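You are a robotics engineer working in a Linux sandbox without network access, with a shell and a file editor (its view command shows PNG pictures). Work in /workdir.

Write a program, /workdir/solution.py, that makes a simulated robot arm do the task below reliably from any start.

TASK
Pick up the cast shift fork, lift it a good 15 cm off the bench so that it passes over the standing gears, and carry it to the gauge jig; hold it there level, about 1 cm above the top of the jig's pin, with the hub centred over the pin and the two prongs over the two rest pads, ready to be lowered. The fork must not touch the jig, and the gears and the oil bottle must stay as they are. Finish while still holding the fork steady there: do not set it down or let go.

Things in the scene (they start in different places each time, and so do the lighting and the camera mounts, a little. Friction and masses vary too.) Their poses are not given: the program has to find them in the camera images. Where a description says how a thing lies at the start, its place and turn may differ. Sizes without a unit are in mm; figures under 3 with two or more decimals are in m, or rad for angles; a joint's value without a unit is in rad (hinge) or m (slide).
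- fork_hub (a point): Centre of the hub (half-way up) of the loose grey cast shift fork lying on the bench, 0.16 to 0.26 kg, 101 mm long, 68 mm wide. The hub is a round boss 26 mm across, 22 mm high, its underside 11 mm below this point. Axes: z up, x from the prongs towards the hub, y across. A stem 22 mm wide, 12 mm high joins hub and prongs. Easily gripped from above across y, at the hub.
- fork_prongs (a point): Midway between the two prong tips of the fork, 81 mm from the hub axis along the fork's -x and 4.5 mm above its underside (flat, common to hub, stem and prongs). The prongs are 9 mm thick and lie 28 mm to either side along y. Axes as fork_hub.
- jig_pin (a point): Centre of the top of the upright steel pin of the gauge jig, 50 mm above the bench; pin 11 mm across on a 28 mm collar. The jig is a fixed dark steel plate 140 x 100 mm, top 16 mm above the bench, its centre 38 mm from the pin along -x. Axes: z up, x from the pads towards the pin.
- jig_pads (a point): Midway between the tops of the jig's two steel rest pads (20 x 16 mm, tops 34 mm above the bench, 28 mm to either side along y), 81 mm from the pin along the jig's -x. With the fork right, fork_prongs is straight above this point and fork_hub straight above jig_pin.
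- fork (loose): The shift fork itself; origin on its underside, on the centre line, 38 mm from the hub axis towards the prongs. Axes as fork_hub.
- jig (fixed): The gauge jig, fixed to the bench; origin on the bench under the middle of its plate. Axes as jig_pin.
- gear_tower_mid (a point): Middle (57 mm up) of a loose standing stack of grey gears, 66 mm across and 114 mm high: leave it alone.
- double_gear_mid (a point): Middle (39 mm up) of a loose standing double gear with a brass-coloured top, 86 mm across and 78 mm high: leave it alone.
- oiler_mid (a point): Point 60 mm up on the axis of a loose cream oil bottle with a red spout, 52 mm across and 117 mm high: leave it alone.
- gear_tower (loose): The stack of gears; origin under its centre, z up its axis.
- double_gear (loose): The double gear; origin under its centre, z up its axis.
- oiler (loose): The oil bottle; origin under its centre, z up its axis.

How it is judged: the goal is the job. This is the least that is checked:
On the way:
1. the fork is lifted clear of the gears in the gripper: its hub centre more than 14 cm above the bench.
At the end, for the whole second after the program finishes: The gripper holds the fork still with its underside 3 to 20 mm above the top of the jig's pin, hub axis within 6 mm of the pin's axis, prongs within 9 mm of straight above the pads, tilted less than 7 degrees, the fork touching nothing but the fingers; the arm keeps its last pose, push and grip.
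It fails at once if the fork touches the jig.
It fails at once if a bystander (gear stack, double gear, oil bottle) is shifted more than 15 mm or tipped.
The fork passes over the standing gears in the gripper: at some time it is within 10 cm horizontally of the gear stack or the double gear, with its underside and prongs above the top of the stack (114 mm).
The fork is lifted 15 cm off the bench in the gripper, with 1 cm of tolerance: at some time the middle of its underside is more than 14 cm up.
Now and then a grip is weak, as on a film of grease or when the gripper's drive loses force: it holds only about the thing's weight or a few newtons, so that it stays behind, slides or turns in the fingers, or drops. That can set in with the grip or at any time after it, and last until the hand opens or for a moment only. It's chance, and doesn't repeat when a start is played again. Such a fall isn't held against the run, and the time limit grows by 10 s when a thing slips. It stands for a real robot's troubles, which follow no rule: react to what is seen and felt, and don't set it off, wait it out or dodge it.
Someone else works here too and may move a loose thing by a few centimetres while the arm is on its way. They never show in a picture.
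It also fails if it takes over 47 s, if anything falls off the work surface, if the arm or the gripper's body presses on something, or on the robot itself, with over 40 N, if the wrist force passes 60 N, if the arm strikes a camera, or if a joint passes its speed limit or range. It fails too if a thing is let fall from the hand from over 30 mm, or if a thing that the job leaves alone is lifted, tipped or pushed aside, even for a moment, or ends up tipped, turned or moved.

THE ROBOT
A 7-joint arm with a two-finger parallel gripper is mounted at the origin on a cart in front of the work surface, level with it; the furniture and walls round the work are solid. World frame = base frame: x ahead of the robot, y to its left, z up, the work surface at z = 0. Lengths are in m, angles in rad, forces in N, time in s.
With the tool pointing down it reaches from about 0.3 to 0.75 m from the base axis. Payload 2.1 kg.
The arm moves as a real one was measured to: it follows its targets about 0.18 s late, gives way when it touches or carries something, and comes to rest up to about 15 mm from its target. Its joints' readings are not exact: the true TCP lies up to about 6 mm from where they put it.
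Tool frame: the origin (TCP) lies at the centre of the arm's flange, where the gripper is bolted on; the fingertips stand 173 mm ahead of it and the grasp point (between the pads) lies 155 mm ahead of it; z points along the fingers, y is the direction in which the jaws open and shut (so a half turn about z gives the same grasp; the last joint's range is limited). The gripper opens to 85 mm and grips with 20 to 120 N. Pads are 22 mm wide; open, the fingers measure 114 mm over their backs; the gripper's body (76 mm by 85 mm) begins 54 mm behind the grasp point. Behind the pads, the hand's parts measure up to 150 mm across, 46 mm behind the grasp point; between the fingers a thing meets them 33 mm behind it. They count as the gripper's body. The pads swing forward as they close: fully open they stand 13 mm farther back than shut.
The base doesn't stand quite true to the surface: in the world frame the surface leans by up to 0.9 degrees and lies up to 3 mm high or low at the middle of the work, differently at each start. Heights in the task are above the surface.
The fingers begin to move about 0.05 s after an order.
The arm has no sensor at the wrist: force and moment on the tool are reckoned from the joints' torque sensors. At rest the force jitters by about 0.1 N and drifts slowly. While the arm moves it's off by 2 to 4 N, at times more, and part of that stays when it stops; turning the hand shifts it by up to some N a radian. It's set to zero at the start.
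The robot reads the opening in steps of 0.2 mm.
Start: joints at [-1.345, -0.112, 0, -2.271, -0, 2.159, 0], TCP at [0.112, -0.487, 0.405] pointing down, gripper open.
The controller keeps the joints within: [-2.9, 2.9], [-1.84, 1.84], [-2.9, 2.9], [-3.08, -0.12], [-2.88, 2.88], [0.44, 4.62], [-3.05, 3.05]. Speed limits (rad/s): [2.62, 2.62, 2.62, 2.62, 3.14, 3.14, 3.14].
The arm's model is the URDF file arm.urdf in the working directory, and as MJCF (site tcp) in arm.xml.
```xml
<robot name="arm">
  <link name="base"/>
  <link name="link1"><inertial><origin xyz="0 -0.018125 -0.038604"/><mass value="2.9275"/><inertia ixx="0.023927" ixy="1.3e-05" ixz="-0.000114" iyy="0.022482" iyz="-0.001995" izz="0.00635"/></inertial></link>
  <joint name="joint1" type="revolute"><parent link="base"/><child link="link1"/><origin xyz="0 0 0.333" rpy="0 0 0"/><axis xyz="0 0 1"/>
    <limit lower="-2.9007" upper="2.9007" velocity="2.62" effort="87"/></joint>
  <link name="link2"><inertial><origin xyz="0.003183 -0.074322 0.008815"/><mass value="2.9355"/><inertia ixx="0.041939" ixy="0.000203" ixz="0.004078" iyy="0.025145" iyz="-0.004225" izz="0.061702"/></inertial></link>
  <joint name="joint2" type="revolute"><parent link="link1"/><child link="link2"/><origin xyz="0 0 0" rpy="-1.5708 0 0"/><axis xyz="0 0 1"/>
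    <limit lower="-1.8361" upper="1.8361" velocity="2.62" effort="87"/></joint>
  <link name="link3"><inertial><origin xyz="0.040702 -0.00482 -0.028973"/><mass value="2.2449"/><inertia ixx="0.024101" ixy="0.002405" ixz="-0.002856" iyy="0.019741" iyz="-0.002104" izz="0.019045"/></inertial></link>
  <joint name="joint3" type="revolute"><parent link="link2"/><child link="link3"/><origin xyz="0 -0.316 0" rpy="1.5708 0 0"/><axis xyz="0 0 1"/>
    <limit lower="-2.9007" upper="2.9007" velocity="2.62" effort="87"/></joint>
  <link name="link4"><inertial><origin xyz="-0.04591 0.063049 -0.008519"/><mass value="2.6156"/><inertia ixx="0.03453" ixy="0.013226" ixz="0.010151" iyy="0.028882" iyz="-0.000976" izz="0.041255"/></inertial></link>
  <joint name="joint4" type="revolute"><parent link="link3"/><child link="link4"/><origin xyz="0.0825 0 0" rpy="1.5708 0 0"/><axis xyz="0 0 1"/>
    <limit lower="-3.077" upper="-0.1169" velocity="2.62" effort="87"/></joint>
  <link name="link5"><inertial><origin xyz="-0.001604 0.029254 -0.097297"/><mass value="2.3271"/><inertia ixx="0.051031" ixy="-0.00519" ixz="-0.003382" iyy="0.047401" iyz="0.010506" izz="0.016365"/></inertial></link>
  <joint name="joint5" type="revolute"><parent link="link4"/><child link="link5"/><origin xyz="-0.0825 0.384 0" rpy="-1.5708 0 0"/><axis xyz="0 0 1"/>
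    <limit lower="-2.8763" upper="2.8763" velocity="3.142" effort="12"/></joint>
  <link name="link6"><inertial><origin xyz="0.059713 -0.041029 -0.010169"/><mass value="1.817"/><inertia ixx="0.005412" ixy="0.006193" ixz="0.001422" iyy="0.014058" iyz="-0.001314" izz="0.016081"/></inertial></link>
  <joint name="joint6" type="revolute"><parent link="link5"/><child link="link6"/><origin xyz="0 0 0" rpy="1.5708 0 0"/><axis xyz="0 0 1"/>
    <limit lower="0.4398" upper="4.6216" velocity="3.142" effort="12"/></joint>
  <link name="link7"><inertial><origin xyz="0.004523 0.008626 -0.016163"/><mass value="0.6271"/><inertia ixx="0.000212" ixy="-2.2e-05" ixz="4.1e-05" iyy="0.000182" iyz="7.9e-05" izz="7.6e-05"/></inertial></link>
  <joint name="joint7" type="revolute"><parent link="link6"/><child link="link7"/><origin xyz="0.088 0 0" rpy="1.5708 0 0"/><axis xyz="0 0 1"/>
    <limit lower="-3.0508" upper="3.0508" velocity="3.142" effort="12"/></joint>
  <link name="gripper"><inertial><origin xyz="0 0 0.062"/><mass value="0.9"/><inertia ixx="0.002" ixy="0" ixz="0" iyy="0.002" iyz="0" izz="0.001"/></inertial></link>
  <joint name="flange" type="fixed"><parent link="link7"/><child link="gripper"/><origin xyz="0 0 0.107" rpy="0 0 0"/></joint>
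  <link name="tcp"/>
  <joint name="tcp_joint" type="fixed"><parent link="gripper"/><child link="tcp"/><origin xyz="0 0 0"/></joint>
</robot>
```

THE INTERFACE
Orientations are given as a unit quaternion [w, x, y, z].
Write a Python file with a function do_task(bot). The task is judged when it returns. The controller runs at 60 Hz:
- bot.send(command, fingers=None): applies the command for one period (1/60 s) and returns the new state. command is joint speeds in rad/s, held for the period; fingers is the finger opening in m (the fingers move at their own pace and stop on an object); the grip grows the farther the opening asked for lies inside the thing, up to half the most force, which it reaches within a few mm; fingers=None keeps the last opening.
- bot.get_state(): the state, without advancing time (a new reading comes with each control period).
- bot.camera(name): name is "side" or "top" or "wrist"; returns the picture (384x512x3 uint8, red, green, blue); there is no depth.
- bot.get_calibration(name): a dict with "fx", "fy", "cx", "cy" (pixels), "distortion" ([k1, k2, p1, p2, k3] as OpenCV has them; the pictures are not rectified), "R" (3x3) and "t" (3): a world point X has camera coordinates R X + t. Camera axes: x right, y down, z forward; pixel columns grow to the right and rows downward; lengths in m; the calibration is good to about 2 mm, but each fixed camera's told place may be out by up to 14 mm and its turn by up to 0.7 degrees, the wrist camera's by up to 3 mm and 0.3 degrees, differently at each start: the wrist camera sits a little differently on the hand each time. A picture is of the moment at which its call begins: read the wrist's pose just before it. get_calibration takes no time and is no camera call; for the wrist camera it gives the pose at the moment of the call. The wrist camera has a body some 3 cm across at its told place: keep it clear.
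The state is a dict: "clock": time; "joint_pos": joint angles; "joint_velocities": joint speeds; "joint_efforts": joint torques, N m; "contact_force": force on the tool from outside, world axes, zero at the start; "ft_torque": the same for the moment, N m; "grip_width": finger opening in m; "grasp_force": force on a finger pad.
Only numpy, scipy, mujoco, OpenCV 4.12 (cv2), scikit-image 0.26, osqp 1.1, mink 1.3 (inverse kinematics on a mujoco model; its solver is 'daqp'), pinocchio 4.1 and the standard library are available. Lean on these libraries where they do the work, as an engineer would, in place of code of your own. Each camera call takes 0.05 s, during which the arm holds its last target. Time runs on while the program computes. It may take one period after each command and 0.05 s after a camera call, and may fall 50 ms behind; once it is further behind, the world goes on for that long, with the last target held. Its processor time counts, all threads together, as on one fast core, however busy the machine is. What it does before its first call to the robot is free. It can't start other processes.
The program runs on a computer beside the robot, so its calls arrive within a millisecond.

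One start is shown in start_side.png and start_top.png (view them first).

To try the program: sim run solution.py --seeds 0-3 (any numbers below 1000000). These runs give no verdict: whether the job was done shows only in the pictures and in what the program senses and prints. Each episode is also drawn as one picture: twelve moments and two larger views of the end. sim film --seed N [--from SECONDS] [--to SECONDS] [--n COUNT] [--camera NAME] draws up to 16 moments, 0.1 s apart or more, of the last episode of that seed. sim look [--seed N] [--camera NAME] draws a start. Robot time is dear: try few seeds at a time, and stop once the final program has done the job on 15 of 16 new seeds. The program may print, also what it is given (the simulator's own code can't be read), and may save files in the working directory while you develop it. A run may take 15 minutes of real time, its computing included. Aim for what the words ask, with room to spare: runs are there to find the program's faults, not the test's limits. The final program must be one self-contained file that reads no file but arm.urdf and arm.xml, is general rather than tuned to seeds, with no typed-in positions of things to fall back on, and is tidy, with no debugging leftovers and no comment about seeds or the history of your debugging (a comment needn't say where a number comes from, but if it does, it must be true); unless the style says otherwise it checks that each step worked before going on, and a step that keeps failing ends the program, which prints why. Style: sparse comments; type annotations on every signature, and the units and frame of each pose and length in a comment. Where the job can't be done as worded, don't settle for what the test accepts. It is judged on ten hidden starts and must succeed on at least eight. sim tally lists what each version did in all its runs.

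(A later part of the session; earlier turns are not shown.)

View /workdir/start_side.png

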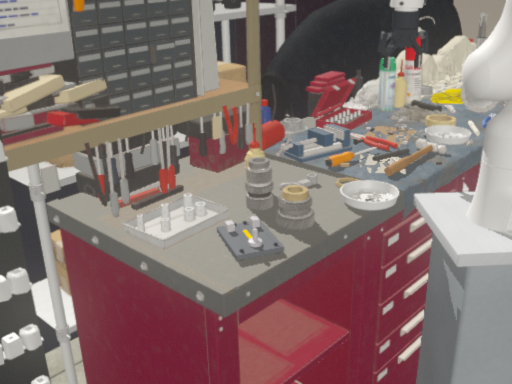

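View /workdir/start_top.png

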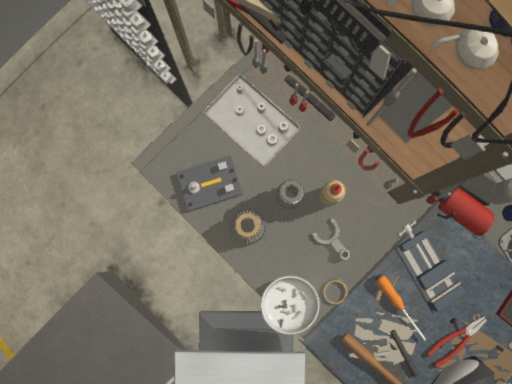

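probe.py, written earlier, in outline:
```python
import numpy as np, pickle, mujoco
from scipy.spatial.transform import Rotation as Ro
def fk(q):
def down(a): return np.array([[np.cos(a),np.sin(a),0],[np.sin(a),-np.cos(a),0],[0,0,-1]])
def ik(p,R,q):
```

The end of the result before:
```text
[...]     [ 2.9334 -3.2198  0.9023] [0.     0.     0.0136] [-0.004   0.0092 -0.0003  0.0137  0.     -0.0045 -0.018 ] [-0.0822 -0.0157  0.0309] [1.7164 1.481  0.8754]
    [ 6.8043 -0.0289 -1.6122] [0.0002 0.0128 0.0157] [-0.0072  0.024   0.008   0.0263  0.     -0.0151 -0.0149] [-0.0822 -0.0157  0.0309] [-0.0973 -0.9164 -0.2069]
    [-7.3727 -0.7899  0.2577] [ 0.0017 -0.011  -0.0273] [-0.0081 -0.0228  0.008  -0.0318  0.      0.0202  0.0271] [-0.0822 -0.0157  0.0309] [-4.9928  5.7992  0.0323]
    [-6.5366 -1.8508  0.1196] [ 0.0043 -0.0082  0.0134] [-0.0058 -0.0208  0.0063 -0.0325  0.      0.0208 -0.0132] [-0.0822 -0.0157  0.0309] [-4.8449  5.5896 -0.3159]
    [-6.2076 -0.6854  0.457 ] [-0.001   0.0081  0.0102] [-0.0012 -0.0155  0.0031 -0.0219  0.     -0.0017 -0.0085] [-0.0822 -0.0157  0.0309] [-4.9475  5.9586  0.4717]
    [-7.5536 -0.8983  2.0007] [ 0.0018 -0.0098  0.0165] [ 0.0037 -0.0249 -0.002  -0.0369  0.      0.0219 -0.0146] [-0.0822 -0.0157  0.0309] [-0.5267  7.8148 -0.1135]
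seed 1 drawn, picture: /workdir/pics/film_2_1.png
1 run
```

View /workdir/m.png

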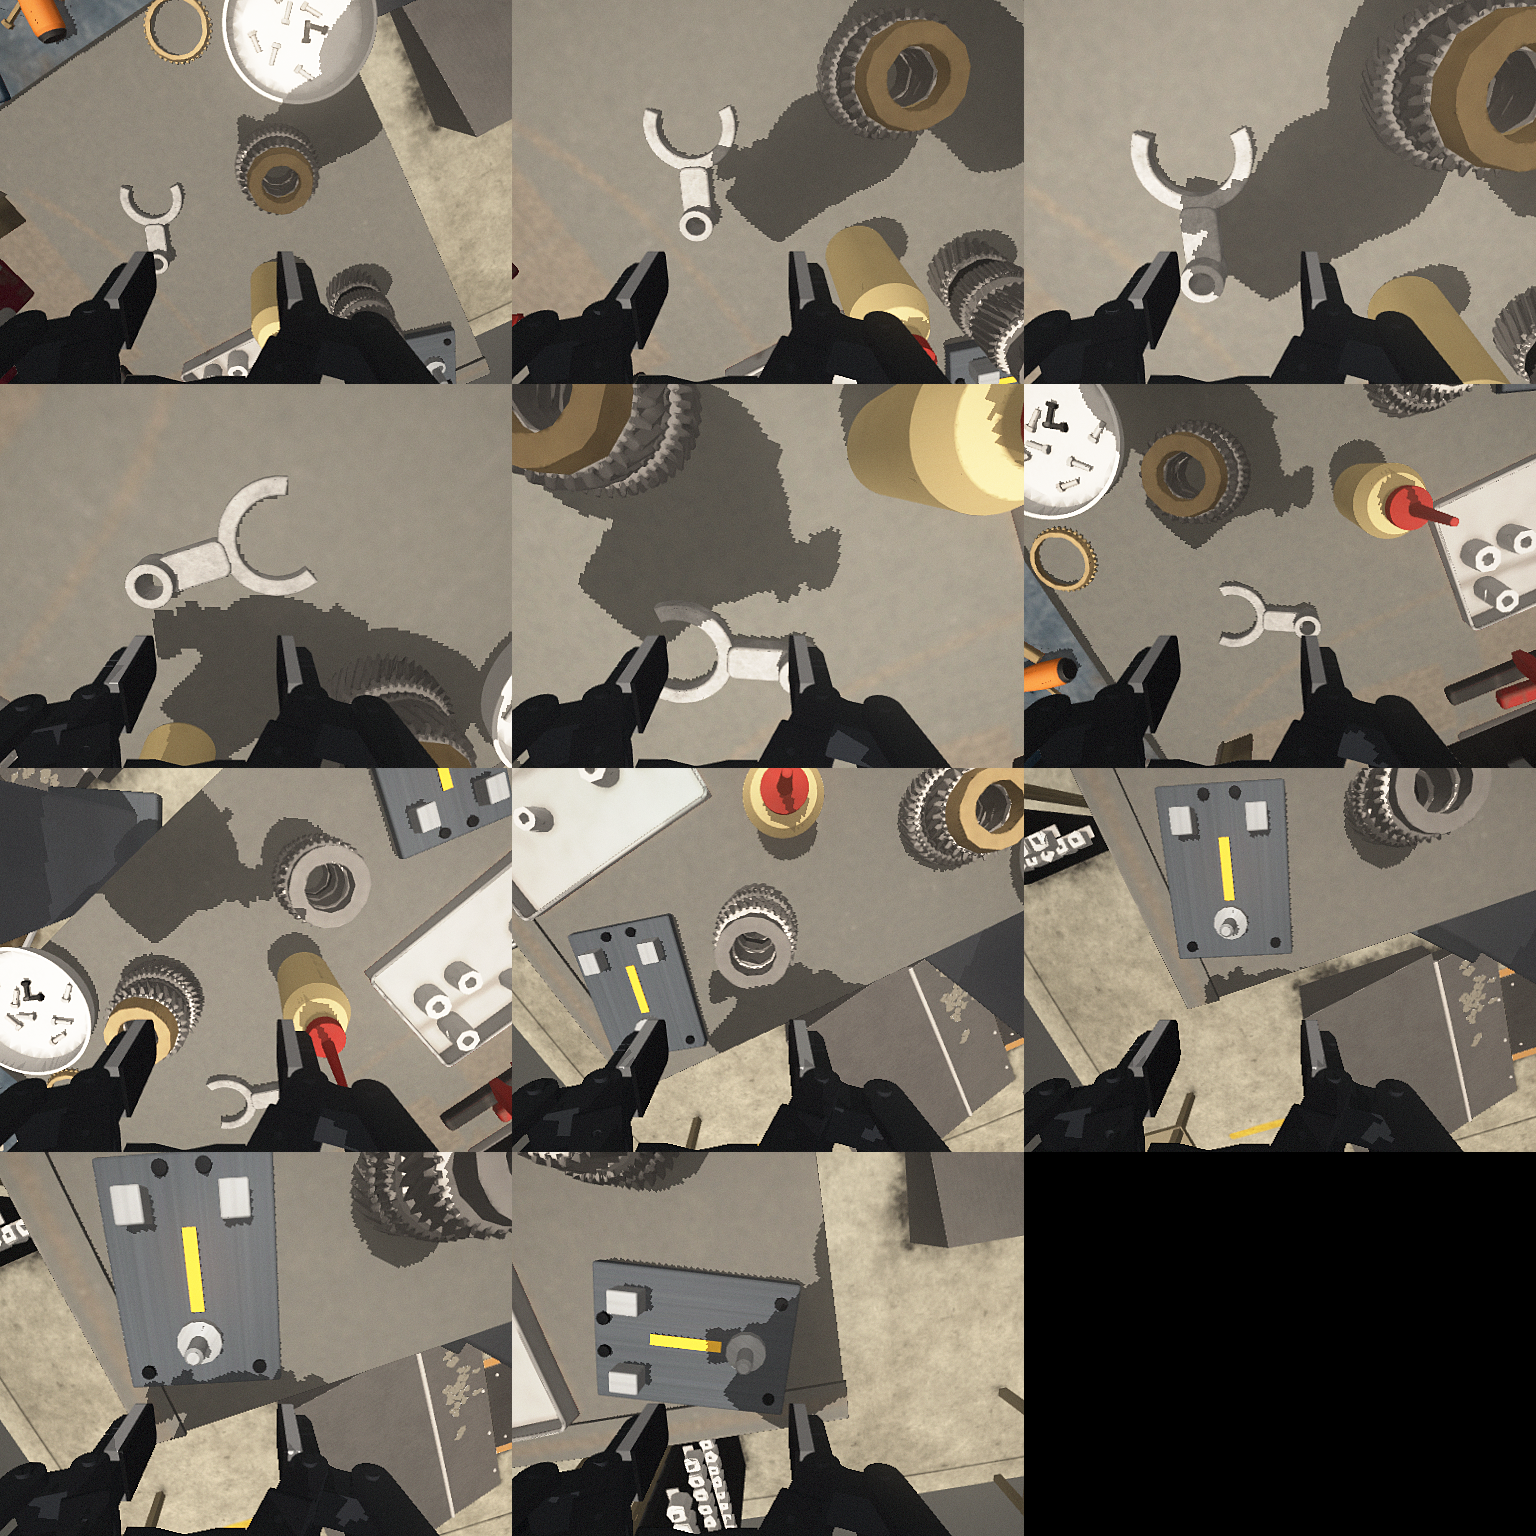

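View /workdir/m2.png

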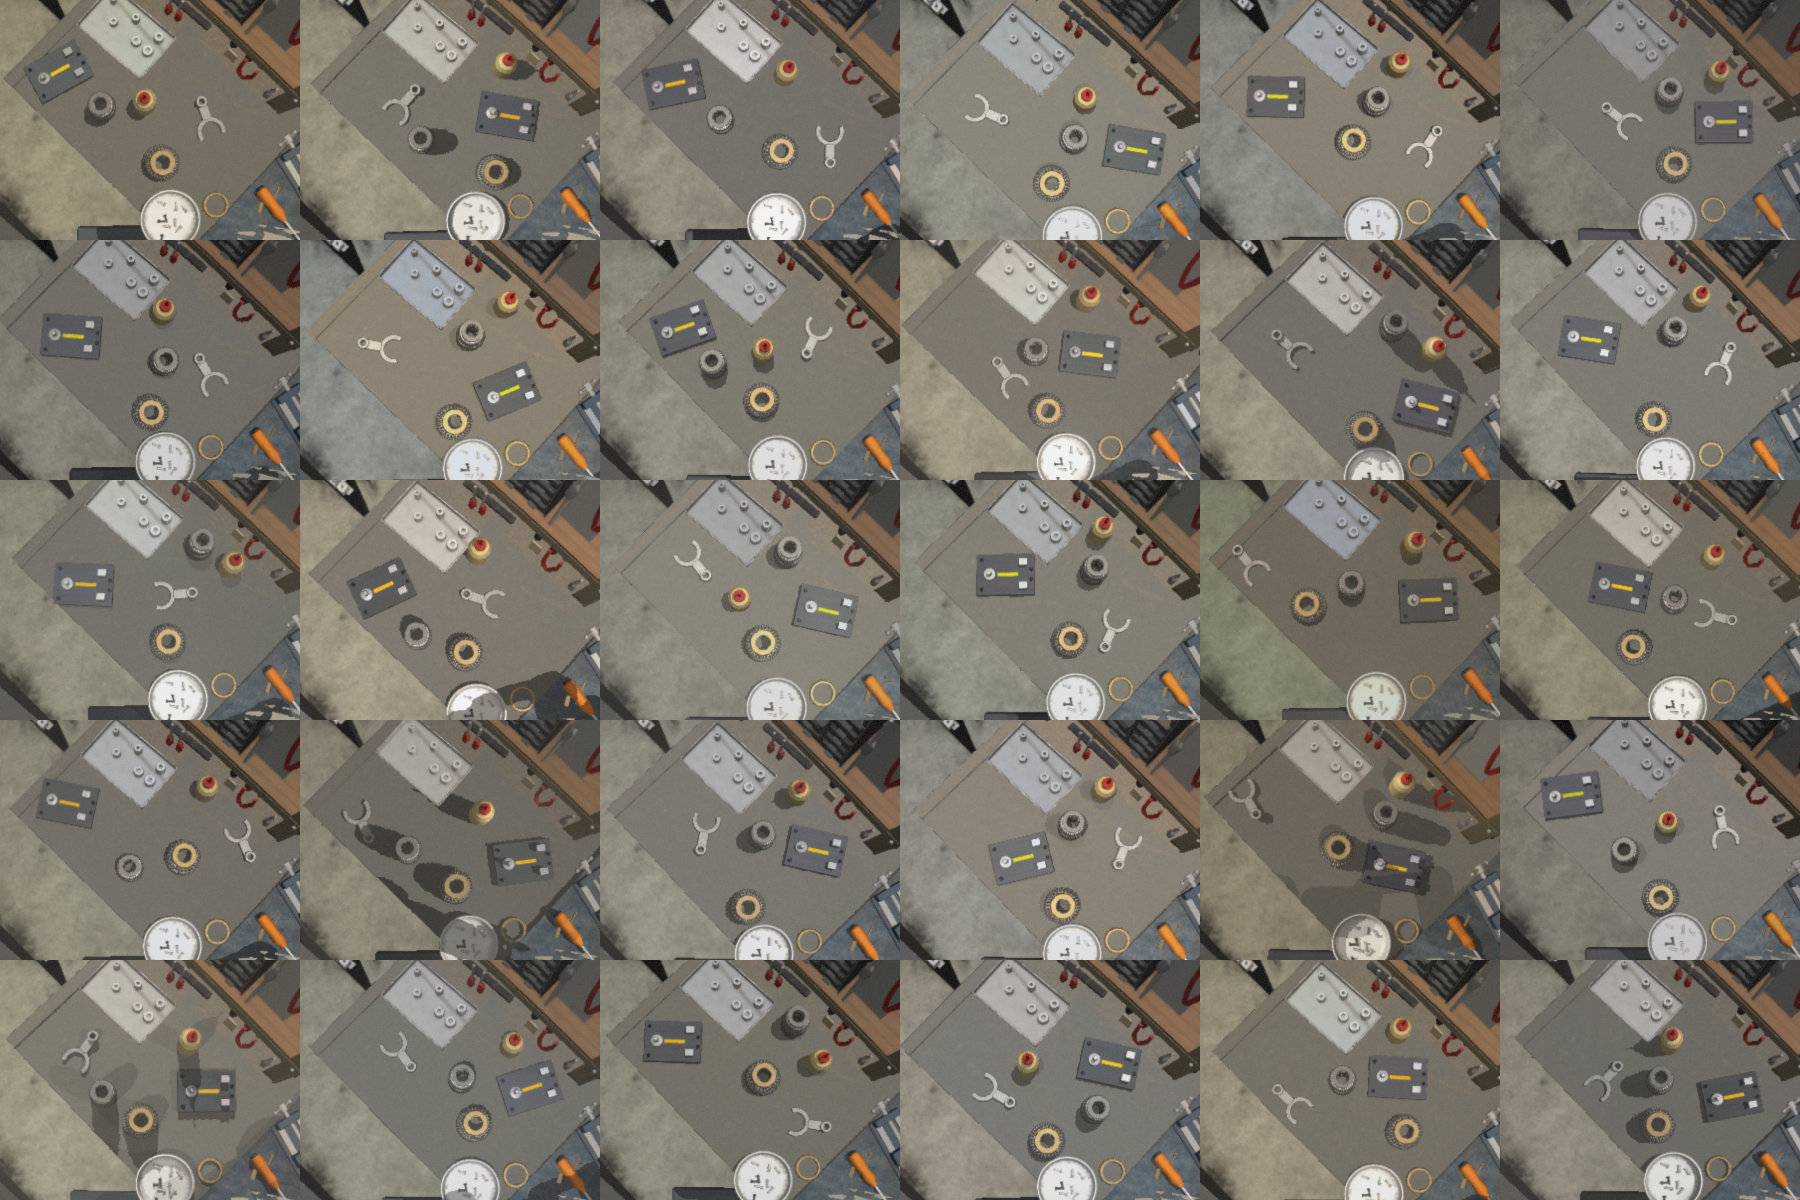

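```bash
cd /workdir; cat > an.py <<'E'
import cv2,numpy as np,pickle,mujoco
from probe import *
np.set_printoptions(precision=4,suppress=True,linewidth=150)
L,V=pickle.load(open('d/views.pk','rb'))
def crop(i,x,y,w,h,s): return cv2.resize(V[i][1][y:y+h,x:x+w,::-1],None,fx=s,fy=s,interpolation=cv2.INTER_CUBIC)
cv2.imwrite('m.png',np.hstack([crop(3,110,40,220,250,4),crop(9,80,0,220,250,4)]))
o=pickle.load(open('d/probe.pk','rb'))
cv2.imwrite('m2.png',np.hstack([cv2.resize(o[n][1][...,::-1],None,fx=2,fy=2,interpolation=cv2.INTER_CUBIC) for n in('side','top')]))
Kq=np.array([40,30,50,25,35,25,10.]);Kx=np.array([750,750,750,15,15,15.])
for i in range(1,len(L)-1):
  if np.abs(L[i][0]-L[i-40][0]).max()<1e-8 and np.abs(L[i+1][0]-L[i][0]).max()>1e-8:
    q,s=L[i];fk(s['joint_pos']);J=np.zeros((6,7));mujoco.mj_jacSite(m,d,J[:3],J[3:],0)
    print(i,(np.diag(Kq)+J.T@np.diag(Kx)@J)@(q-s['joint_pos']),s['grip_width'])
for i in range(260,375,5): print(i,(fk(L[i][1]['joint_pos'])[0]-fk(L[i-11][0])[0])*1e3,fk(L[i][0])[0][2],L[i][1]['contact_force'],L[i][1]['clock'])
E
python3 an.py
```

View /workdir/m.png

View /workdir/m2.png

```text
194 [ 0.4556  1.1622 -1.0043  2.0244 -0.1992  0.6547 -0.6762] 0.054984
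311 [ 0.2967  0.5927 -1.0956  2.0071 -0.2153  0.3967 -0.4368] 0.054984
416 [-1.8708  0.5706 -1.6761 -0.7407 -0.2549  0.3715 -0.6766] 0.054984
539 [-1.8683  0.5707 -1.6737 -0.7407 -0.2567  0.3715 -0.6802] 0.054984
704 [ 0.848  -1.413   0.7381 -1.4068  0.1519  0.3966  0.3912] 0.054984
809 [ 0.7906 -0.0174  0.6497 -1.4523  0.1727 -0.2474  0.384 ] 0.054984
914 [-0.0943 -1.6634 -0.7788 -1.4201  0.1487  0.1302  0.3845] 0.054984
1115 [ 0.7783  1.0802  0.0528  2.1444 -0.2623 -0.09   -0.6799] 0.054984
1220 [-0.0412  0.8315 -0.5856  2.0614  0.1007 -0.1157  0.3327] 0.054984
1325 [-0.6349  0.2119 -0.8095  2.0408  0.0845  0.6334  0.2377] 0.054984
260 [-12.1811   5.5258   1.9694] 0.30050877700617273 [ 1.7322  5.805  -0.2743] 4.4
265 [-10.8552   4.9832   0.2869] 0.30000262367757474 [ 1.9465  5.8669 -0.6747] 4.4833
270 [-9.3227  4.4046 -0.9123] 0.30000000000000004 [ 1.8734  6.7555 -0.8556] 4.5667
275 [-7.768   3.8631 -1.3243] 0.3000000000000001 [0.5082 5.8071 0.2022] 4.65
280 [-6.7681  3.5416 -0.7281] 0.2999999999999999 [ 0.5029  6.9764 -0.1029] 4.7333
285 [-6.1177  3.3676  0.1021] 0.3 [1.4708 6.8125 0.4309] 4.8167
290 [-5.7893  3.296   0.517 ] 0.30000000000000004 [1.0024 6.3499 1.2304] 4.9
295 [-5.6982  3.2872  0.627 ] 0.2999999999999999 [0.9057 5.6835 0.6964] 4.9833
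300 [-5.6962  3.2935  0.6263] 0.30000000000000016 [0.9829 5.8299 0.714 ] 5.0667
305 [-5.6957  3.294   0.6269] 0.29999999999999993 [1.1334 6.0468 0.9218] 5.15
310 [-5.6975  3.2904  0.6266] 0.30000000000000004 [1.1347 6.2405 0.976 ] 5.2333
315 [-5.6969  3.2917  0.6255] 0.29981278024691355 [1.1056 6.2522 1.0437] 5.3667
320 [-5.6975  3.2906  0.6269] 0.2981371687500002 [1.0071 6.0495 1.0228] 5.45
325 [-5.7012  3.2576  0.7056] 0.2939293234567901 [1.2157 6.3187 1.1186] 5.5333
330 [-5.6029  3.2615  1.583 ] 0.2869927744598767 [0.0929 6.2335 1.108 ] 5.6167
335 [-5.053   3.3074  3.337 ] 0.2777792000000001 [0.2683 6.0685 1.4369] 5.7
340 [-3.7498  3.2969  5.3356] 0.26718588016975325 [0.9323 5.3741 1.021 ] 5.7833
345 [-1.9446  3.252   6.7747] 0.2563531506172838 [0.581  6.3182 0.4183] 5.8667
350 [-0.3622  3.3467  7.067 ] 0.24646185624999978 [0.3485 6.6723 0.2936] 5.95
355 [0.6606 3.6002 6.2768] 0.2385308049382715 [1.6327 5.9556 1.5813] 6.0333
360 [1.2613 3.9194 4.9054] 0.23321422121913604 [ 0.5052  5.6098 -0.2352] 6.1167
365 [1.6625 4.1772 3.4651] 0.2305992 [-0.3758  7.2351 -0.0649] 6.2
370 [2.0091 4.2551 2.2988] 0.23000316026234585 [-0.2159  6.8177 -1.4336] 6.2833
```

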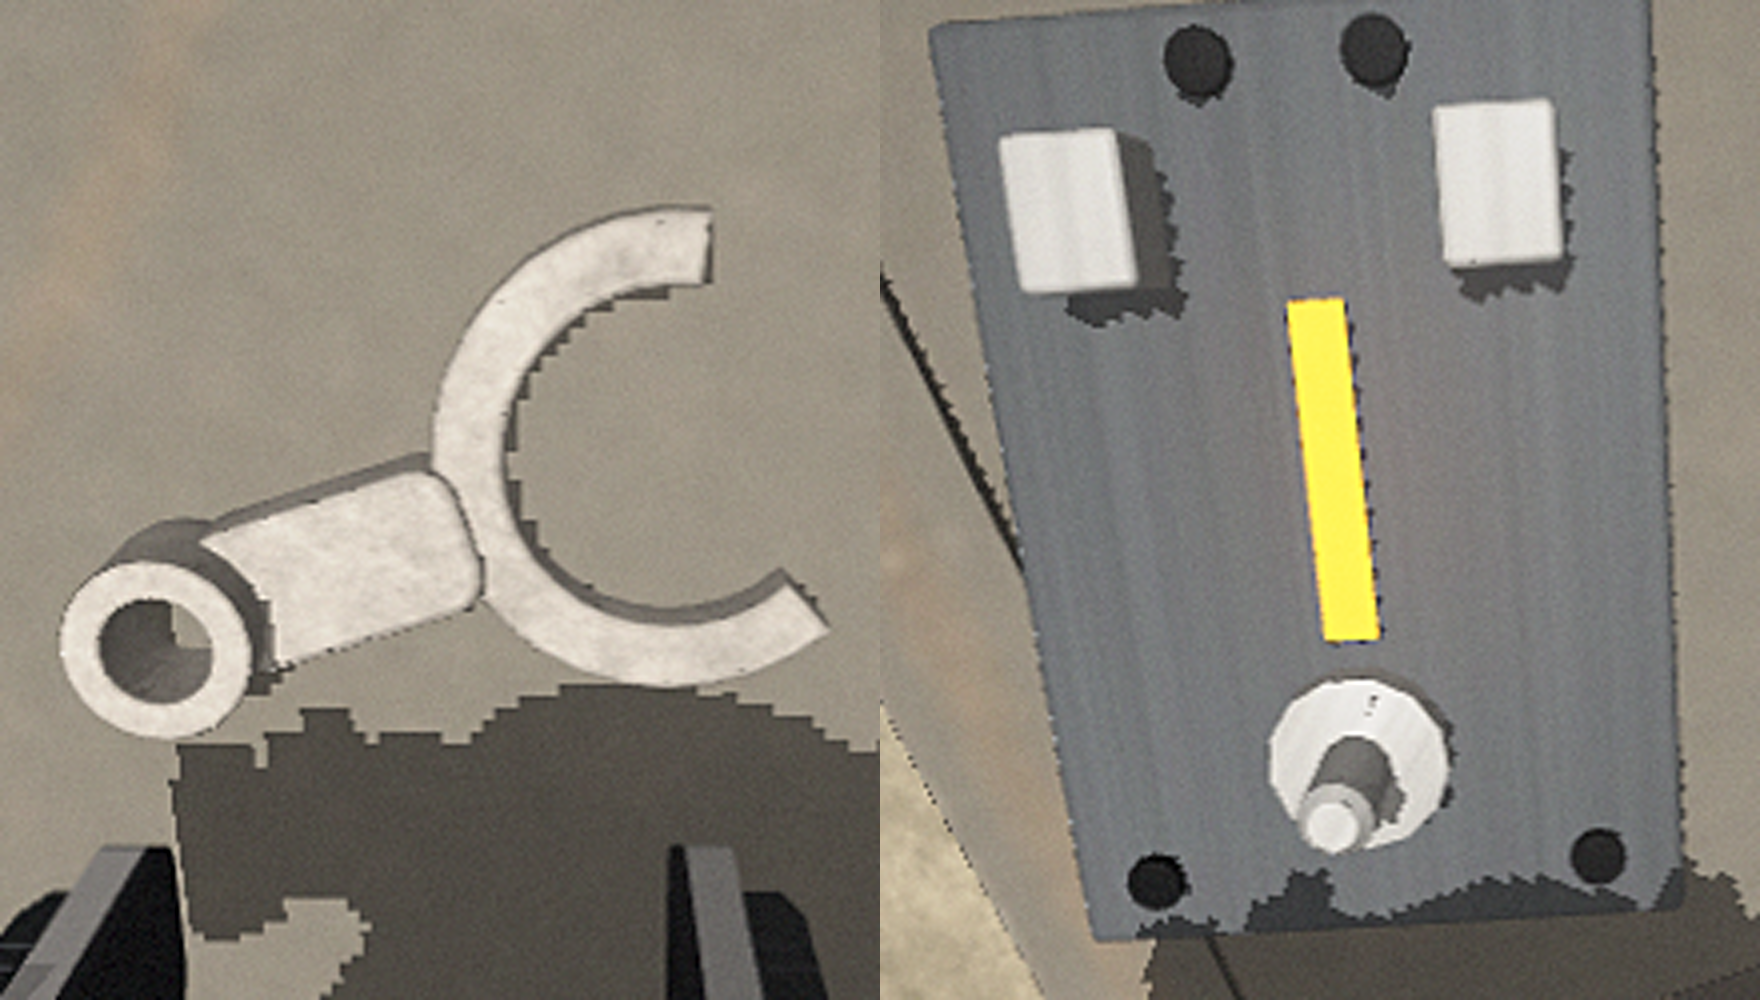

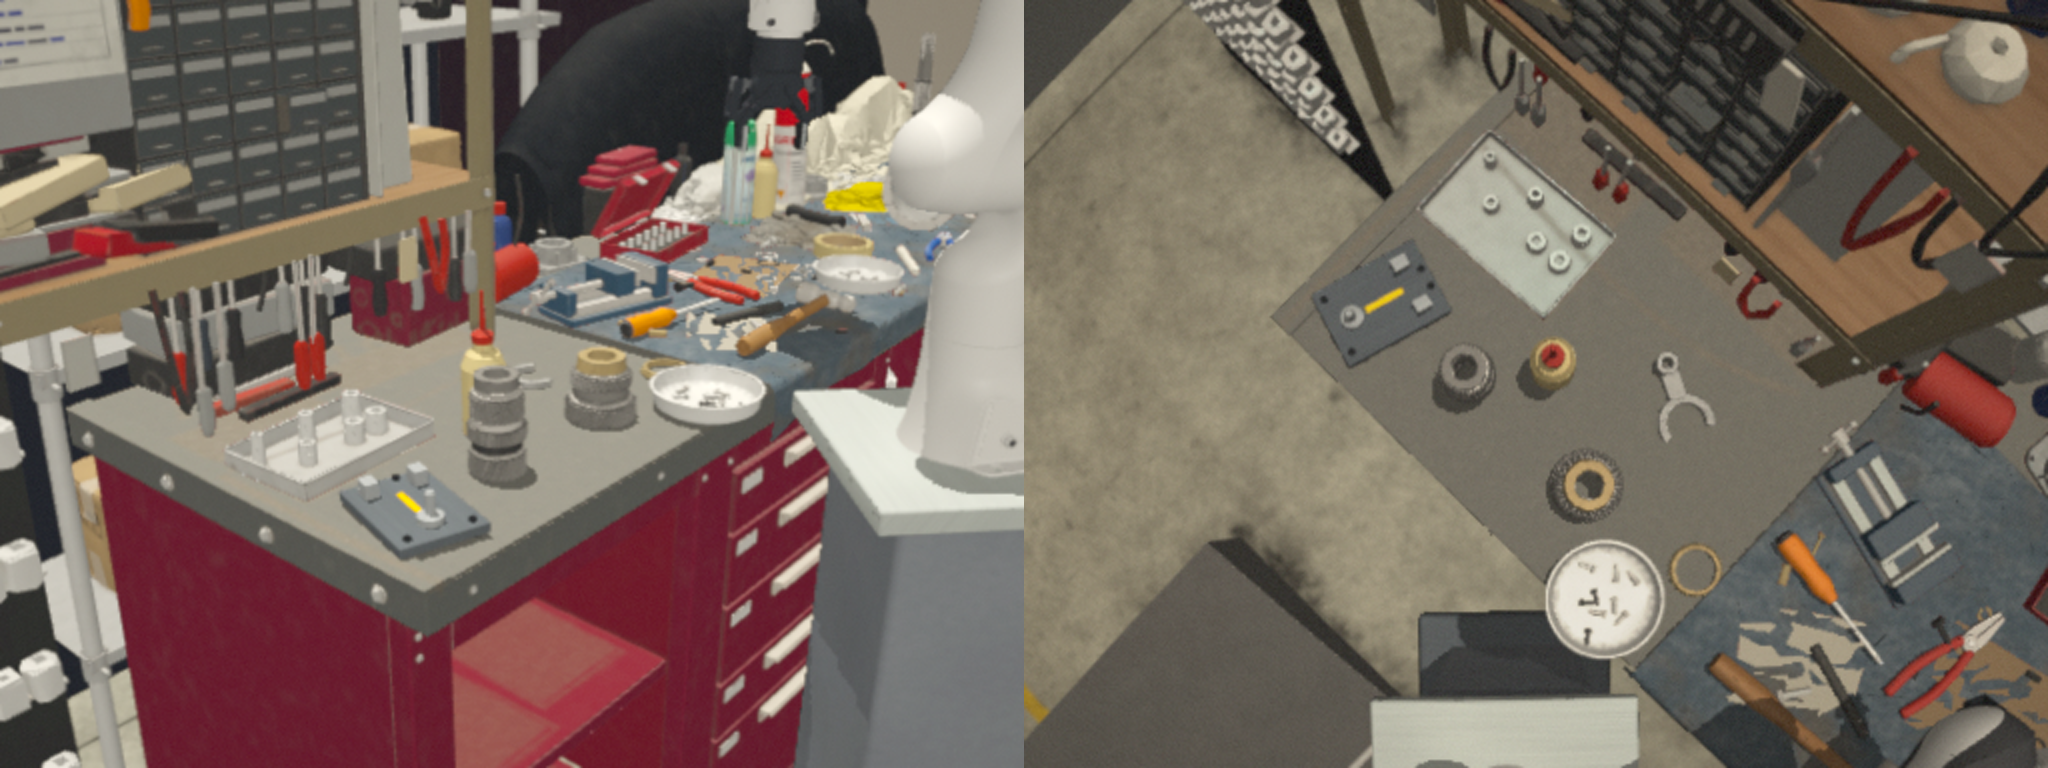

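```bash
cd /workdir; cat > an.py <<'E'
import cv2,numpy as np,pickle
np.set_printoptions(precision=4,suppress=True,linewidth=150)
L,V=pickle.load(open('d/views.pk','rb'));o=pickle.load(open('d/probe.pk','rb'))
def ray(c,u,v):
    K=np.array([[c['fx'],0,c['cx']],[0,c['fy'],c['cy']],[0,0,1]]);n=cv2.undistortPoints(np.array([[[u,v]]],float),K,c['distortion']).ravel()
    return -c['R'].T@c['t'],c['R'].T@np.r_[n,1]
def at(c,u,v,z): p,d=ray(c,u,v);return p+d*(z-p[2])/d[2]
def tri(*rs):
    A=sum(np.eye(3)-np.outer(d,d)/(d@d) for p,d in rs);b=sum((np.eye(3)-np.outer(d,d)/(d@d))@p for p,d in rs);return np.linalg.solve(A,b)
S,T=o['side'][0],o['top'][0]
b=tri(ray(S,487/2,192/2),ray(T,(1856-1024)/2,361/2));print('bolt',b)
for u,v in((1850,338),(1660,170),(1470,5)):print('shelf top',at(T,(u-1024)/2,v/2,b[2]+.02))
for u,v in((470,180),(200,250),(0,303)):print('shelf side',at(S,u/2,v/2,b[2]+.02))
print('post',at(T,(1820-1024)/2,386/2,0),at(T,(1799-1024)/2,364/2,0),at(T,(2040-1024)/2,305/2,.55))
print('pliers',tri(ray(S,440/2,290/2),ray(T,(1748-1024)/2,314/2)),'screwdr',tri(ray(S,318/2,345/2),ray(T,(1621-1024)/2,190/2)))
print('spout',tri(ray(S,482/2,292/2),ray(V[5][0],1455-1024,521-384)))
def rect(i,org,yaw,z,x0,x1,w):
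    c,im=V[i][:2];X,Y=np.meshgrid(np.arange(x0,x1,.2)*1e-3,np.arange(w,-w,-.2)*1e-3)
    P=np.stack([org[0]+X*np.cos(yaw)-Y*np.sin(yaw),org[1]+X*np.sin(yaw)+Y*np.cos(yaw),0*X+z],-1)@c['R'].T+c['t']
    n=P[...,:2]/P[...,2:];n=n*(1+c['distortion'][0]*(n**2).sum(-1,keepdims=True))
    r=cv2.remap(im,(n[...,0]*c['fx']+c['cx']).astype('f4'),(n[...,1]*c['fy']+c['cy']).astype('f4'),cv2.INTER_CUBIC)[...,::-1].copy()
    r[::50]=(255,0,0);r[:,::50]=(255,0,0);return r
f=lambda u,v,z:at(V[3][0],110+u/4-.375,40+v/4-.375,z)
h=f(156,650,.022);t=(f(709,210,.009)+f(828,632,.009))/2;yaw=np.arctan2(*(h-t)[1::-1]);print(h,yaw)
A=[rect(3,h,yaw,z,-100,20,40) for z in(.009,.012,.022)]
j=lambda u,v,z:at(V[9][0],80+(u-880)/4-.375,v/4-.375,z)
p=j(1333,826,.05);t=(j(1068,211,.034)+j(1498,182,.034))/2;yaw=np.arctan2(*(p-t)[1::-1]);print(p,yaw,np.linalg.norm((p-t)[:2]),np.linalg.norm(j(1068,211,.034)-j(1498,182,.034)))
B=[rect(9,p,yaw,z,-130,50,60) for z in(.016,.022)]
cv2.imwrite('m.png',np.vstack([np.hstack(A),np.hstack(B)]))
for nm,i,pts,z in(('tower',6,[(287,884),(371,884),(305,884),(354,884)],.114),('dbl',5,[(1152-1024,473+384),(1221-1024,473+384),(1168-1024,473+384),(1205-1024,473+384)],.078),('cap',5,[(1386-1024,508+384),(1431-1024,508+384)]*2,.11)):
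    q=[at(V[i][0],u,v-768,z) for u,v in pts];print(nm,(q[0]+q[1])/2,np.linalg.norm(q[0]-q[1]),np.linalg.norm(q[2]-q[3]))
E
python3 an.py
```

View /workdir/m.png

```text
bolt [ 0.5185 -0.3569  0.2134]
shelf top [ 0.5363 -0.3455  0.2334]
shelf top [ 0.7101 -0.1578  0.2334]
shelf top [0.8932 0.0328 0.2334]
shelf side [ 0.5452 -0.3425  0.2334]
shelf side [ 0.8403 -0.025   0.2334]
shelf side [0.9955 0.1412 0.2334]
post [ 0.5049 -0.3706  0.    ] [ 0.5319 -0.3455  0.    ] [ 0.5242 -0.4111  0.55  ]
pliers [ 0.5829 -0.2652  0.1076] screwdr [ 0.7296 -0.1292  0.0856]
spout [ 0.5465 -0.0662  0.172 ]
[ 0.5539 -0.1999  0.022 ] 0.31737762968246297
[0.6146 0.1762 0.05  ] 2.067508346556464 0.08196418737098693 0.056550229294820266
tower [0.538 0.032 0.114] 0.05051933876570421 0.02945890682098287
dbl [ 0.4103 -0.1058  0.078 ] 0.04833179843031043 0.025909287969345968
cap [ 0.5529 -0.0695  0.11  ] 0.0285532095020476 0.0285532095020476
```

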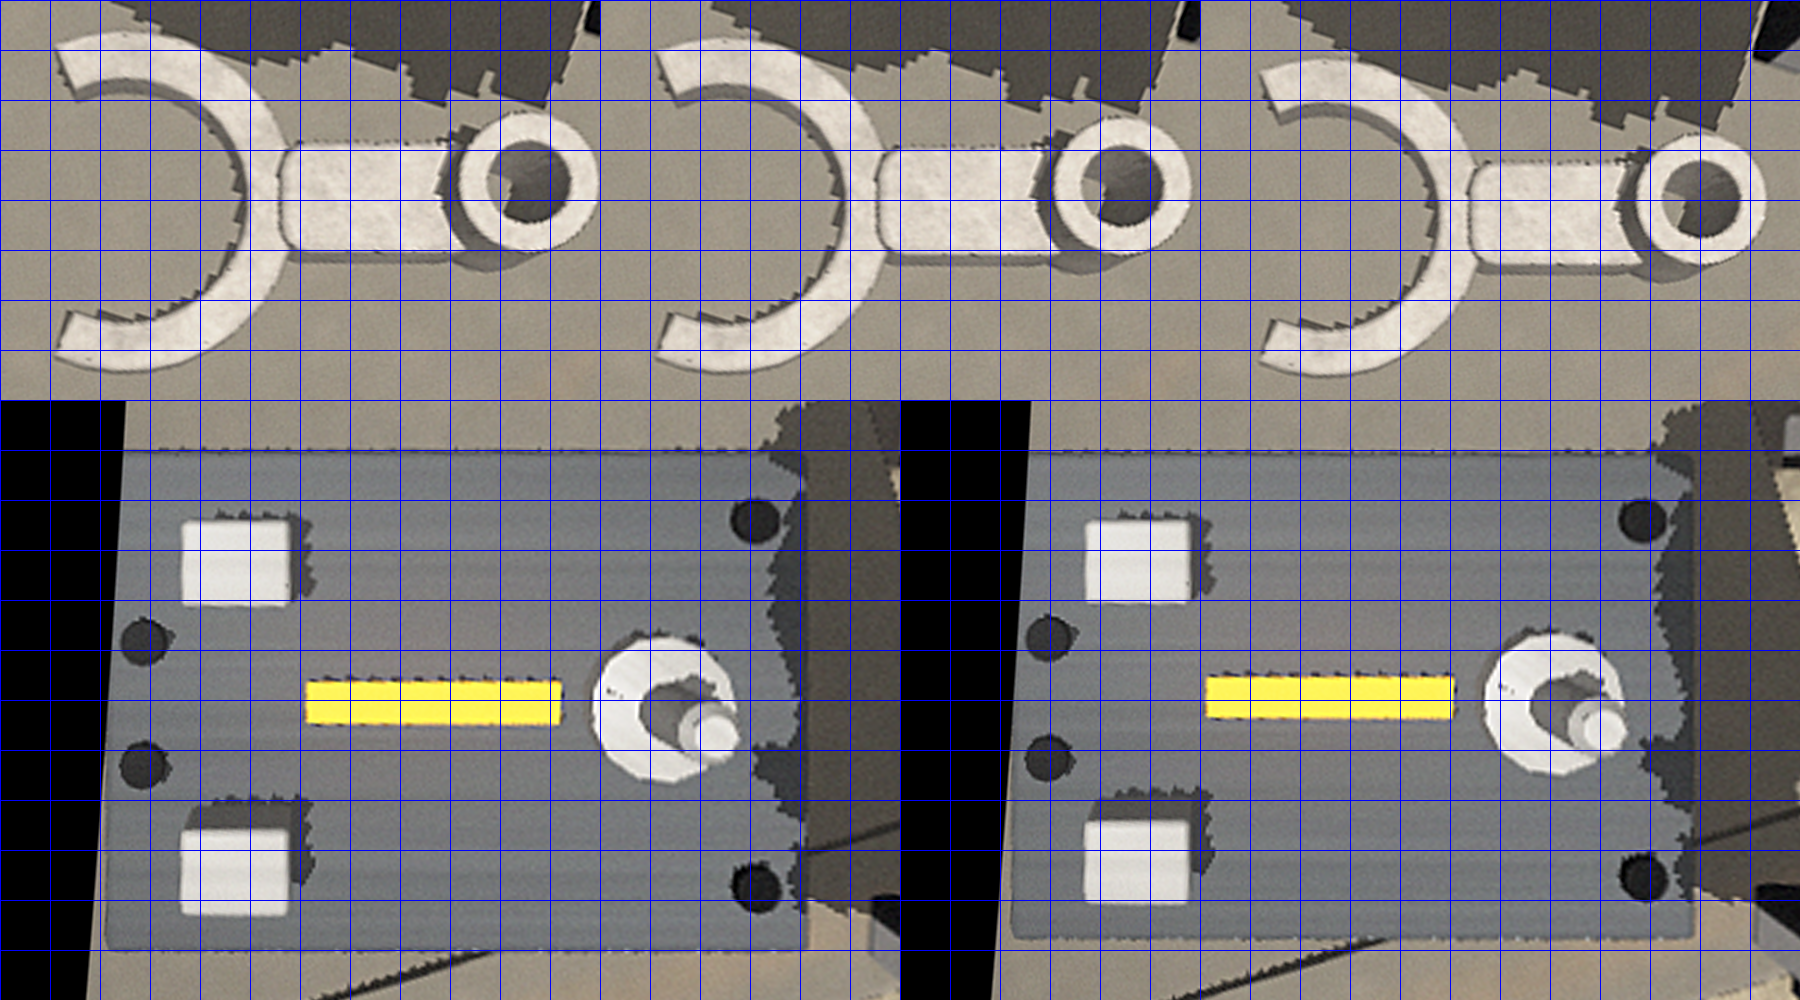

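```bash
cd /workdir; cat > loc.py <<'E'
import numpy as np,pickle,mujoco,collections
from probe import fk
np.set_printoptions(precision=2,suppress=True,linewidth=170)
L,V=pickle.load(open('d/views.pk','rb'))
Kq=np.array([40,30,50,25,35,25,10.]);Kx=np.array([750,750,750,15,15,15.]);Dq=np.array([4,6,5,5,3,2,1.]);Dx=np.array([37,37,37,2,2,2.])
class Sim:
    def __init__(s,delay,ds=1):
        s.m=mujoco.MjModel.from_xml_path('arm.xml');s.m.opt.gravity[:]=0;s.m.opt.timestep=1/600;s.m.opt.noslip_iterations=3
        s.m.dof_frictionloss[:]=[1.35,1.4,1.2,1.73,.22,.45,.53];s.m.dof_damping[:]=Dq*ds;s.ds=ds
        s.d=mujoco.MjData(s.m);s.d.qpos[:]=L[0][0];mujoco.mj_forward(s.m,s.d);s.h=collections.deque([L[0][0]]*(delay+1),delay+1);s.J=np.zeros((6,7))
    def step(s,q):
        s.h.append(q.copy());d=s.d;J=s.J
        for _ in range(10):
            mujoco.mj_jacSite(s.m,d,J[:3],J[3:],0);e=s.h[0]-d.qpos
            d.qfrc_applied[:]=Kq*e+J.T@(Kx*(J@e)-s.ds*Dx*(J@d.qvel))-np.array([-.5,-.25,-.47,.3,-.04,.2,-.15]);mujoco.mj_step(s.m,d)
        return d.qpos.copy()
for dl in(0,1,2,3,4,6):
  for ds in(.6,1,1.3):
    s=Sim(dl,ds);print(dl,ds,np.sqrt(np.mean([(s.step(q)-st['joint_pos'])**2 for q,st in L[:900]],0))*1e3)
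for dl in(2,4):
 for kp,ki in((0,3),(0,5),(.5,6),(1,6),(1,10),(1.5,10)):
    s=Sim(dl);I=np.zeros(7);qm=L[0][0];E=[]
    for i,(q,_) in enumerate(L):
        e=L[max(0,i-11)][0]-qm;I+=ki*e/60;qm=s.step(q+I+kp*e);E.append(np.linalg.norm(fk(qm)[0]+.16*fk(qm)[1][:,2]-fk(L[max(0,i-10)][0])[0]-.16*fk(L[max(0,i-10)][0])[1][:,2])*1e3)
    E=np.array(E);k=np.array([194,311,416,704,809,914,1115,1220,1325]);print(dl,kp,ki,E[k-20],E[k],round(E.max(),1))
E
python3 loc.py
```

```text
0 0.6 [ 30.84  31.31   4.37  18.23   1.42  18.38 144.12]
0 1 [ 24.    22.81   1.87  12.4    1.18  15.09 113.2 ]
0 1.3 [19.29 17.25  3.09  8.66  1.75 13.01 91.29]
1 0.6 [ 27.34  28.34   4.35  16.67   1.41  16.55 133.65]
1 1 [ 20.49  19.83   1.81  10.85   1.18  13.32 103.23]
1 1.3 [15.87 14.3   3.06  7.16  1.75 11.36 82.  ]
2 0.6 [ 23.84  25.36   4.33  15.14   1.41  14.76 123.34]
2 1 [16.99 16.85  1.76  9.33  1.17 11.62 93.58]
2 1.3 [12.49 11.37  3.04  5.73  1.75  9.81 73.28]
3 0.6 [ 20.36  22.41   4.31  13.65   1.4   13.02 113.23]
3 1 [13.51 13.9   1.72  7.87  1.17 10.03 84.36]
3 1.3 [ 9.24  8.5   3.02  4.47  1.75  8.45 65.39]
4 0.6 [ 16.89  19.49   4.3   12.2    1.4   11.36 103.39]
4 1 [10.06 11.    1.68  6.52  1.16  8.6  75.75]
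4 1.3 [ 6.27  5.78  3.01  3.55  1.74  7.38 58.64]
6 0.6 [10.14 13.91  4.28  9.57  1.39  8.52 84.95]
6 1 [ 3.77  5.76  1.64  4.55  1.16  6.71 61.37]
6 1.3 [ 4.74  3.31  3.    3.77  1.74  6.63 50.46]
2 0 3 [2.11 3.41 2.39 0.71 7.33 3.37 0.47 3.82 3.54] [1.03 0.46 1.23 1.13 2.92 1.35 0.26 1.34 1.84] 13.1
2 0 5 [2.15 1.78 1.8  0.82 2.65 3.49 0.18 1.78 1.58] [2.72 2.24 1.93 0.51 4.47 3.09 0.08 0.49 2.07] 12.8
2 0.5 6 [1.07 1.07 0.84 0.51 2.68 1.94 0.16 1.43 1.18] [0.7  0.45 0.27 0.25 1.28 1.4  0.07 0.64 0.49] 8.2
2 1 6 [1.66 1.22 0.82 0.34 3.1  1.81 0.24 1.78 1.39] [0.69 0.26 0.32 0.2  0.88 0.86 0.29 0.77 0.58] 6.3
2 1 10 [1.21 2.19 1.36 0.64 0.85 1.69 0.24 1.   1.41] [0.42 0.6  0.4  0.52 0.46 0.52 0.42 1.11 0.86] 7.8
2 1.5 10 [5.75 0.72 2.12 0.4  0.9  2.21 1.   4.77 1.26] [2.44 1.08 1.31 0.17 0.89 0.35 0.86 3.63 0.31] 12.2
4 0 3 [2.76 2.83 1.05 1.26 8.53 5.05 0.5  2.38 3.15] [2.39 2.86 1.45 1.8  2.55 1.73 0.67 0.95 0.78] 11.8
4 0 5 [4.6  4.9  3.46 1.25 3.49 4.09 0.45 2.13 1.93] [3.67 2.47 1.27 0.3  2.94 4.28 0.21 1.69 2.95] 11.7
4 0.5 6 [1.63 1.43 1.14 0.76 1.78 3.   0.22 2.12 1.14] [1.57 2.37 0.77 0.24 1.85 1.85 0.11 0.27 1.08] 7.9
4 1 6 [0.72 3.24 2.76 0.66 1.72 1.45 0.61 1.94 2.94] [1.   1.65 1.15 0.65 1.85 0.78 0.36 2.58 0.39] 9.5
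4 1 10 [  49.   1011.06  420.34  746.49  407.5   390.16  561.76  681.55  560.13] [ 170.72 1132.95 1084.54  182.3   704.68  408.7   519.77  756.   1072.16] 1592.9
4 1.5 10 [ 579.26 1317.03  902.36  294.73  497.54  188.37  973.55 1068.5   897.53] [708.27 595.4  450.88 917.36 449.93 826.92 290.45 660.12 446.87] 1625.1
```

```bash
cd /workdir; python3 - <<'E'
s=open('loc.py').read().split('for dl in(0')[0]
s=s.replace("delay,ds=1):","delay,tau,ds=1):\n        s.tau=tau;s.f=L[0][0].copy()").replace("e=s.h[0]-d.qpos","s.f+=(s.h[0]-s.f)/600/s.tau;e=s.f-d.qpos")
open('loc.py','w').write(s)
exec(s)
for dl,tau in((0,.12),(2,.09),(4,.055),(6,.02),(7,.003),(8,.003),(3,.09),(5,.055)):
    s=Sim(dl,tau);print(dl,tau,np.sqrt(np.mean([(s.step(q)-st['joint_pos'])**2 for q,st in L[:900]],0))*1e3)
for i in range(416,540,6):print(i,L[i][0][6].round(3),L[i][1]['joint_pos'][6].round(3))
import probe
for dl,tau,fs in((6,.02,1),(2,.09,1),(6,.02,.75),(6,.02,1.3)):
 for kp,ki,ff in((0,2,0),(0,2,.7),(.3,2,.7),(.3,3,.7),(0,1.5,.9)):
    s=Sim(dl,tau);f0=s.m.dof_frictionloss.copy();s.m.dof_frictionloss[:]*=fs;I=np.zeros(7);qm=L[0][0];E=[];sg=np.zeros(7)
    for i,(q,_) in enumerate(L):
        sg=np.clip(sg+(q-L[max(i-1,0)][0])/.001,-1,1);fk(q);J=np.zeros((6,7));mujoco.mj_jacSite(probe.m,probe.d,J[:3],J[3:],0)
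        e=L[max(0,i-12)][0]-qm;w=1/(1+(np.abs(q-L[max(0,i-18)][0]).max()/.03)**2);I+=w*ki*e/60
        qm=s.step(q+I+kp*e+np.linalg.solve(np.diag(Kq)+J.T*Kx@J,ff*f0*sg));E.append(np.linalg.norm(fk(qm)[0]+.16*fk(qm)[1][:,2]-fk(L[max(0,i-11)][0])[0]-.16*fk(L[max(0,i-11)][0])[1][:,2])*1e3)
    E=np.array(E);k=np.array([194,311,416,704,809,914,1115,1220,1325]);print(dl,fs,kp,ki,ff,E[k-20],E[k],round(E.max(),1))
E
```

```text
0 0.12 [ 3.11  4.07  1.83  4.46  0.91  7.82 51.54]
2 0.09 [ 3.14  3.14  1.76  4.25  0.96  6.98 52.37]
4 0.055 [ 3.02  3.48  1.72  4.22  1.02  6.56 54.36]
6 0.02 [ 3.    4.08  1.7   4.28  1.05  6.54 55.67]
7 0.003 [ 3.    4.19  1.66  4.29  1.09  6.54 55.98]
8 0.003 [ 5.51  4.79  1.66  4.72  1.09  7.02 53.18]
3 0.09 [ 5.92  4.16  1.77  4.76  0.96  7.47 49.85]
5 0.055 [ 5.74  4.39  1.72  4.71  1.01  7.09 51.76]
416 -0.657 -0.624
422 -0.662 -0.624
428 -0.694 -0.627
434 -0.766 -0.644
440 -0.882 -0.689
446 -1.035 -0.771
452 -1.213 -0.889
458 -1.4 -1.038
464 -1.578 -1.207
470 -1.731 -1.381
476 -1.847 -1.545
482 -1.92 -1.685
488 -1.951 -1.791
494 -1.957 -1.859
500 -1.957 -1.894
506 -1.957 -1.911
512 -1.957 -1.918
518 -1.957 -1.922
524 -1.957 -1.923
530 -1.957 -1.924
536 -1.957 -1.924
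6 1 0 2 0 [2.7  3.33 3.87 0.41 2.19 3.61 6.27 1.79 0.93] [0.37 3.23 2.33 0.16 1.98 0.64 1.26 1.62 2.02] 14.1
6 1 0 2 0.7 [1.16 3.15 1.81 2.52 3.67 5.45 2.36 2.06 1.26] [0.34 3.05 2.02 1.25 2.73 2.26 0.76 1.78 1.54] 9.5
6 1 0.3 2 0.7 [1.27 2.33 1.16 0.86 2.95 3.76 0.98 1.77 1.58] [0.55 2.3  1.37 0.77 2.05 1.83 0.42 1.29 1.12] 8.7
6 1 0.3 3 0.7 [0.72 2.42 2.12 3.6  2.33 3.88 1.95 2.84 2.37] [0.25 2.39 2.21 0.82 1.86 1.32 1.24 1.92 0.85] 8.7
6 1 0 1.5 0.9 [1.37 2.95 1.8  2.64 5.72 5.62 1.75 1.67 2.73] [0.89 2.84 1.8  1.29 2.96 3.12 0.87 1.24 2.26] 8.5
2 1 0 2 0 [2.66 2.13 4.32 0.48 1.29 1.03 5.74 0.98 0.32] [0.48 1.97 3.78 0.16 1.81 1.08 1.28 0.67 1.71] 13.5
2 1 0 2 0.7 [1.01 1.7  1.23 1.17 3.26 4.48 1.   0.92 1.19] [0.5  1.67 1.43 1.18 0.68 3.25 0.56 0.61 1.36] 9.0
2 1 0.3 2 0.7 [1.1  1.41 1.03 0.74 2.57 3.16 0.84 0.91 1.02] [0.58 1.38 1.2  0.77 0.94 2.35 0.52 0.82 1.15] 7.7
2 1 0.3 3 0.7 [0.56 1.46 1.27 1.49 1.75 3.12 0.84 1.52 1.2 ] [0.38 1.43 1.42 0.77 0.59 2.02 0.41 0.83 0.92] 7.4
2 1 0 1.5 0.9 [1.17 1.64 0.61 1.84 3.89 4.74 0.47 0.64 1.51] [0.93 1.63 1.19 1.07 2.73 3.48 0.22 0.56 1.47] 7.8
6 0.75 0 2 0 [2.07 3.15 2.62 0.47 2.73 3.96 4.67 1.66 1.55] [0.31 2.91 1.98 0.2  2.76 0.83 0.83 1.73 2.26] 10.8
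6 0.75 0 2 0.7 [0.53 2.8  2.8  4.33 3.32 4.91 1.58 1.72 2.82] [0.43 2.77 2.53 1.47 2.09 2.34 1.06 1.1  2.61] 8.4
6 0.75 0.3 2 0.7 [0.65 2.24 1.77 1.91 2.64 3.25 0.54 1.6  1.69] [0.17 2.23 1.73 1.08 1.75 1.79 0.27 1.49 1.61] 7.6
6 0.75 0.3 3 0.7 [0.18 2.31 2.69 2.12 1.8  3.42 0.9  1.7  2.15] [0.17 2.3  2.65 0.7  1.25 1.39 1.07 0.63 2.01] 8.8
6 0.75 0 1.5 0.9 [1.83 2.41 3.62 4.25 4.75 4.89 1.87 0.95 3.98] [1.42 2.33 3.26 1.78 2.82 3.06 1.34 0.59 3.33] 8.7
6 1.3 0 2 0 [3.56 3.6  5.17 0.75 1.98 3.48 8.43 1.75 0.54] [0.53 3.42 3.89 0.26 2.26 0.64 1.72 1.58 1.84] 18.4
6 1.3 0 2 0.7 [1.78 3.19 2.22 1.42 3.68 5.64 2.98 2.18 1.5 ] [0.52 3.09 1.47 0.99 2.07 1.81 0.57 1.86 2.1 ] 10.7
6 1.3 0.3 2 0.7 [1.78 2.07 1.7  0.6  3.   3.89 2.06 1.84 0.93] [0.7  1.94 1.25 0.6  1.63 1.93 0.69 1.14 1.27] 9.4
6 1.3 0.3 3 0.7 [0.9  1.97 1.82 2.41 2.36 4.04 1.63 2.18 1.44] [0.67 2.11 1.73 0.76 1.22 0.88 0.32 1.3  1.47] 10.0
6 1.3 0 1.5 0.9 [1.9  3.09 1.05 1.75 5.29 5.88 2.08 1.37 1.8 ] [1.18 2.89 1.33 1.03 3.08 3.13 0.85 0.94 1.94] 9.5
```

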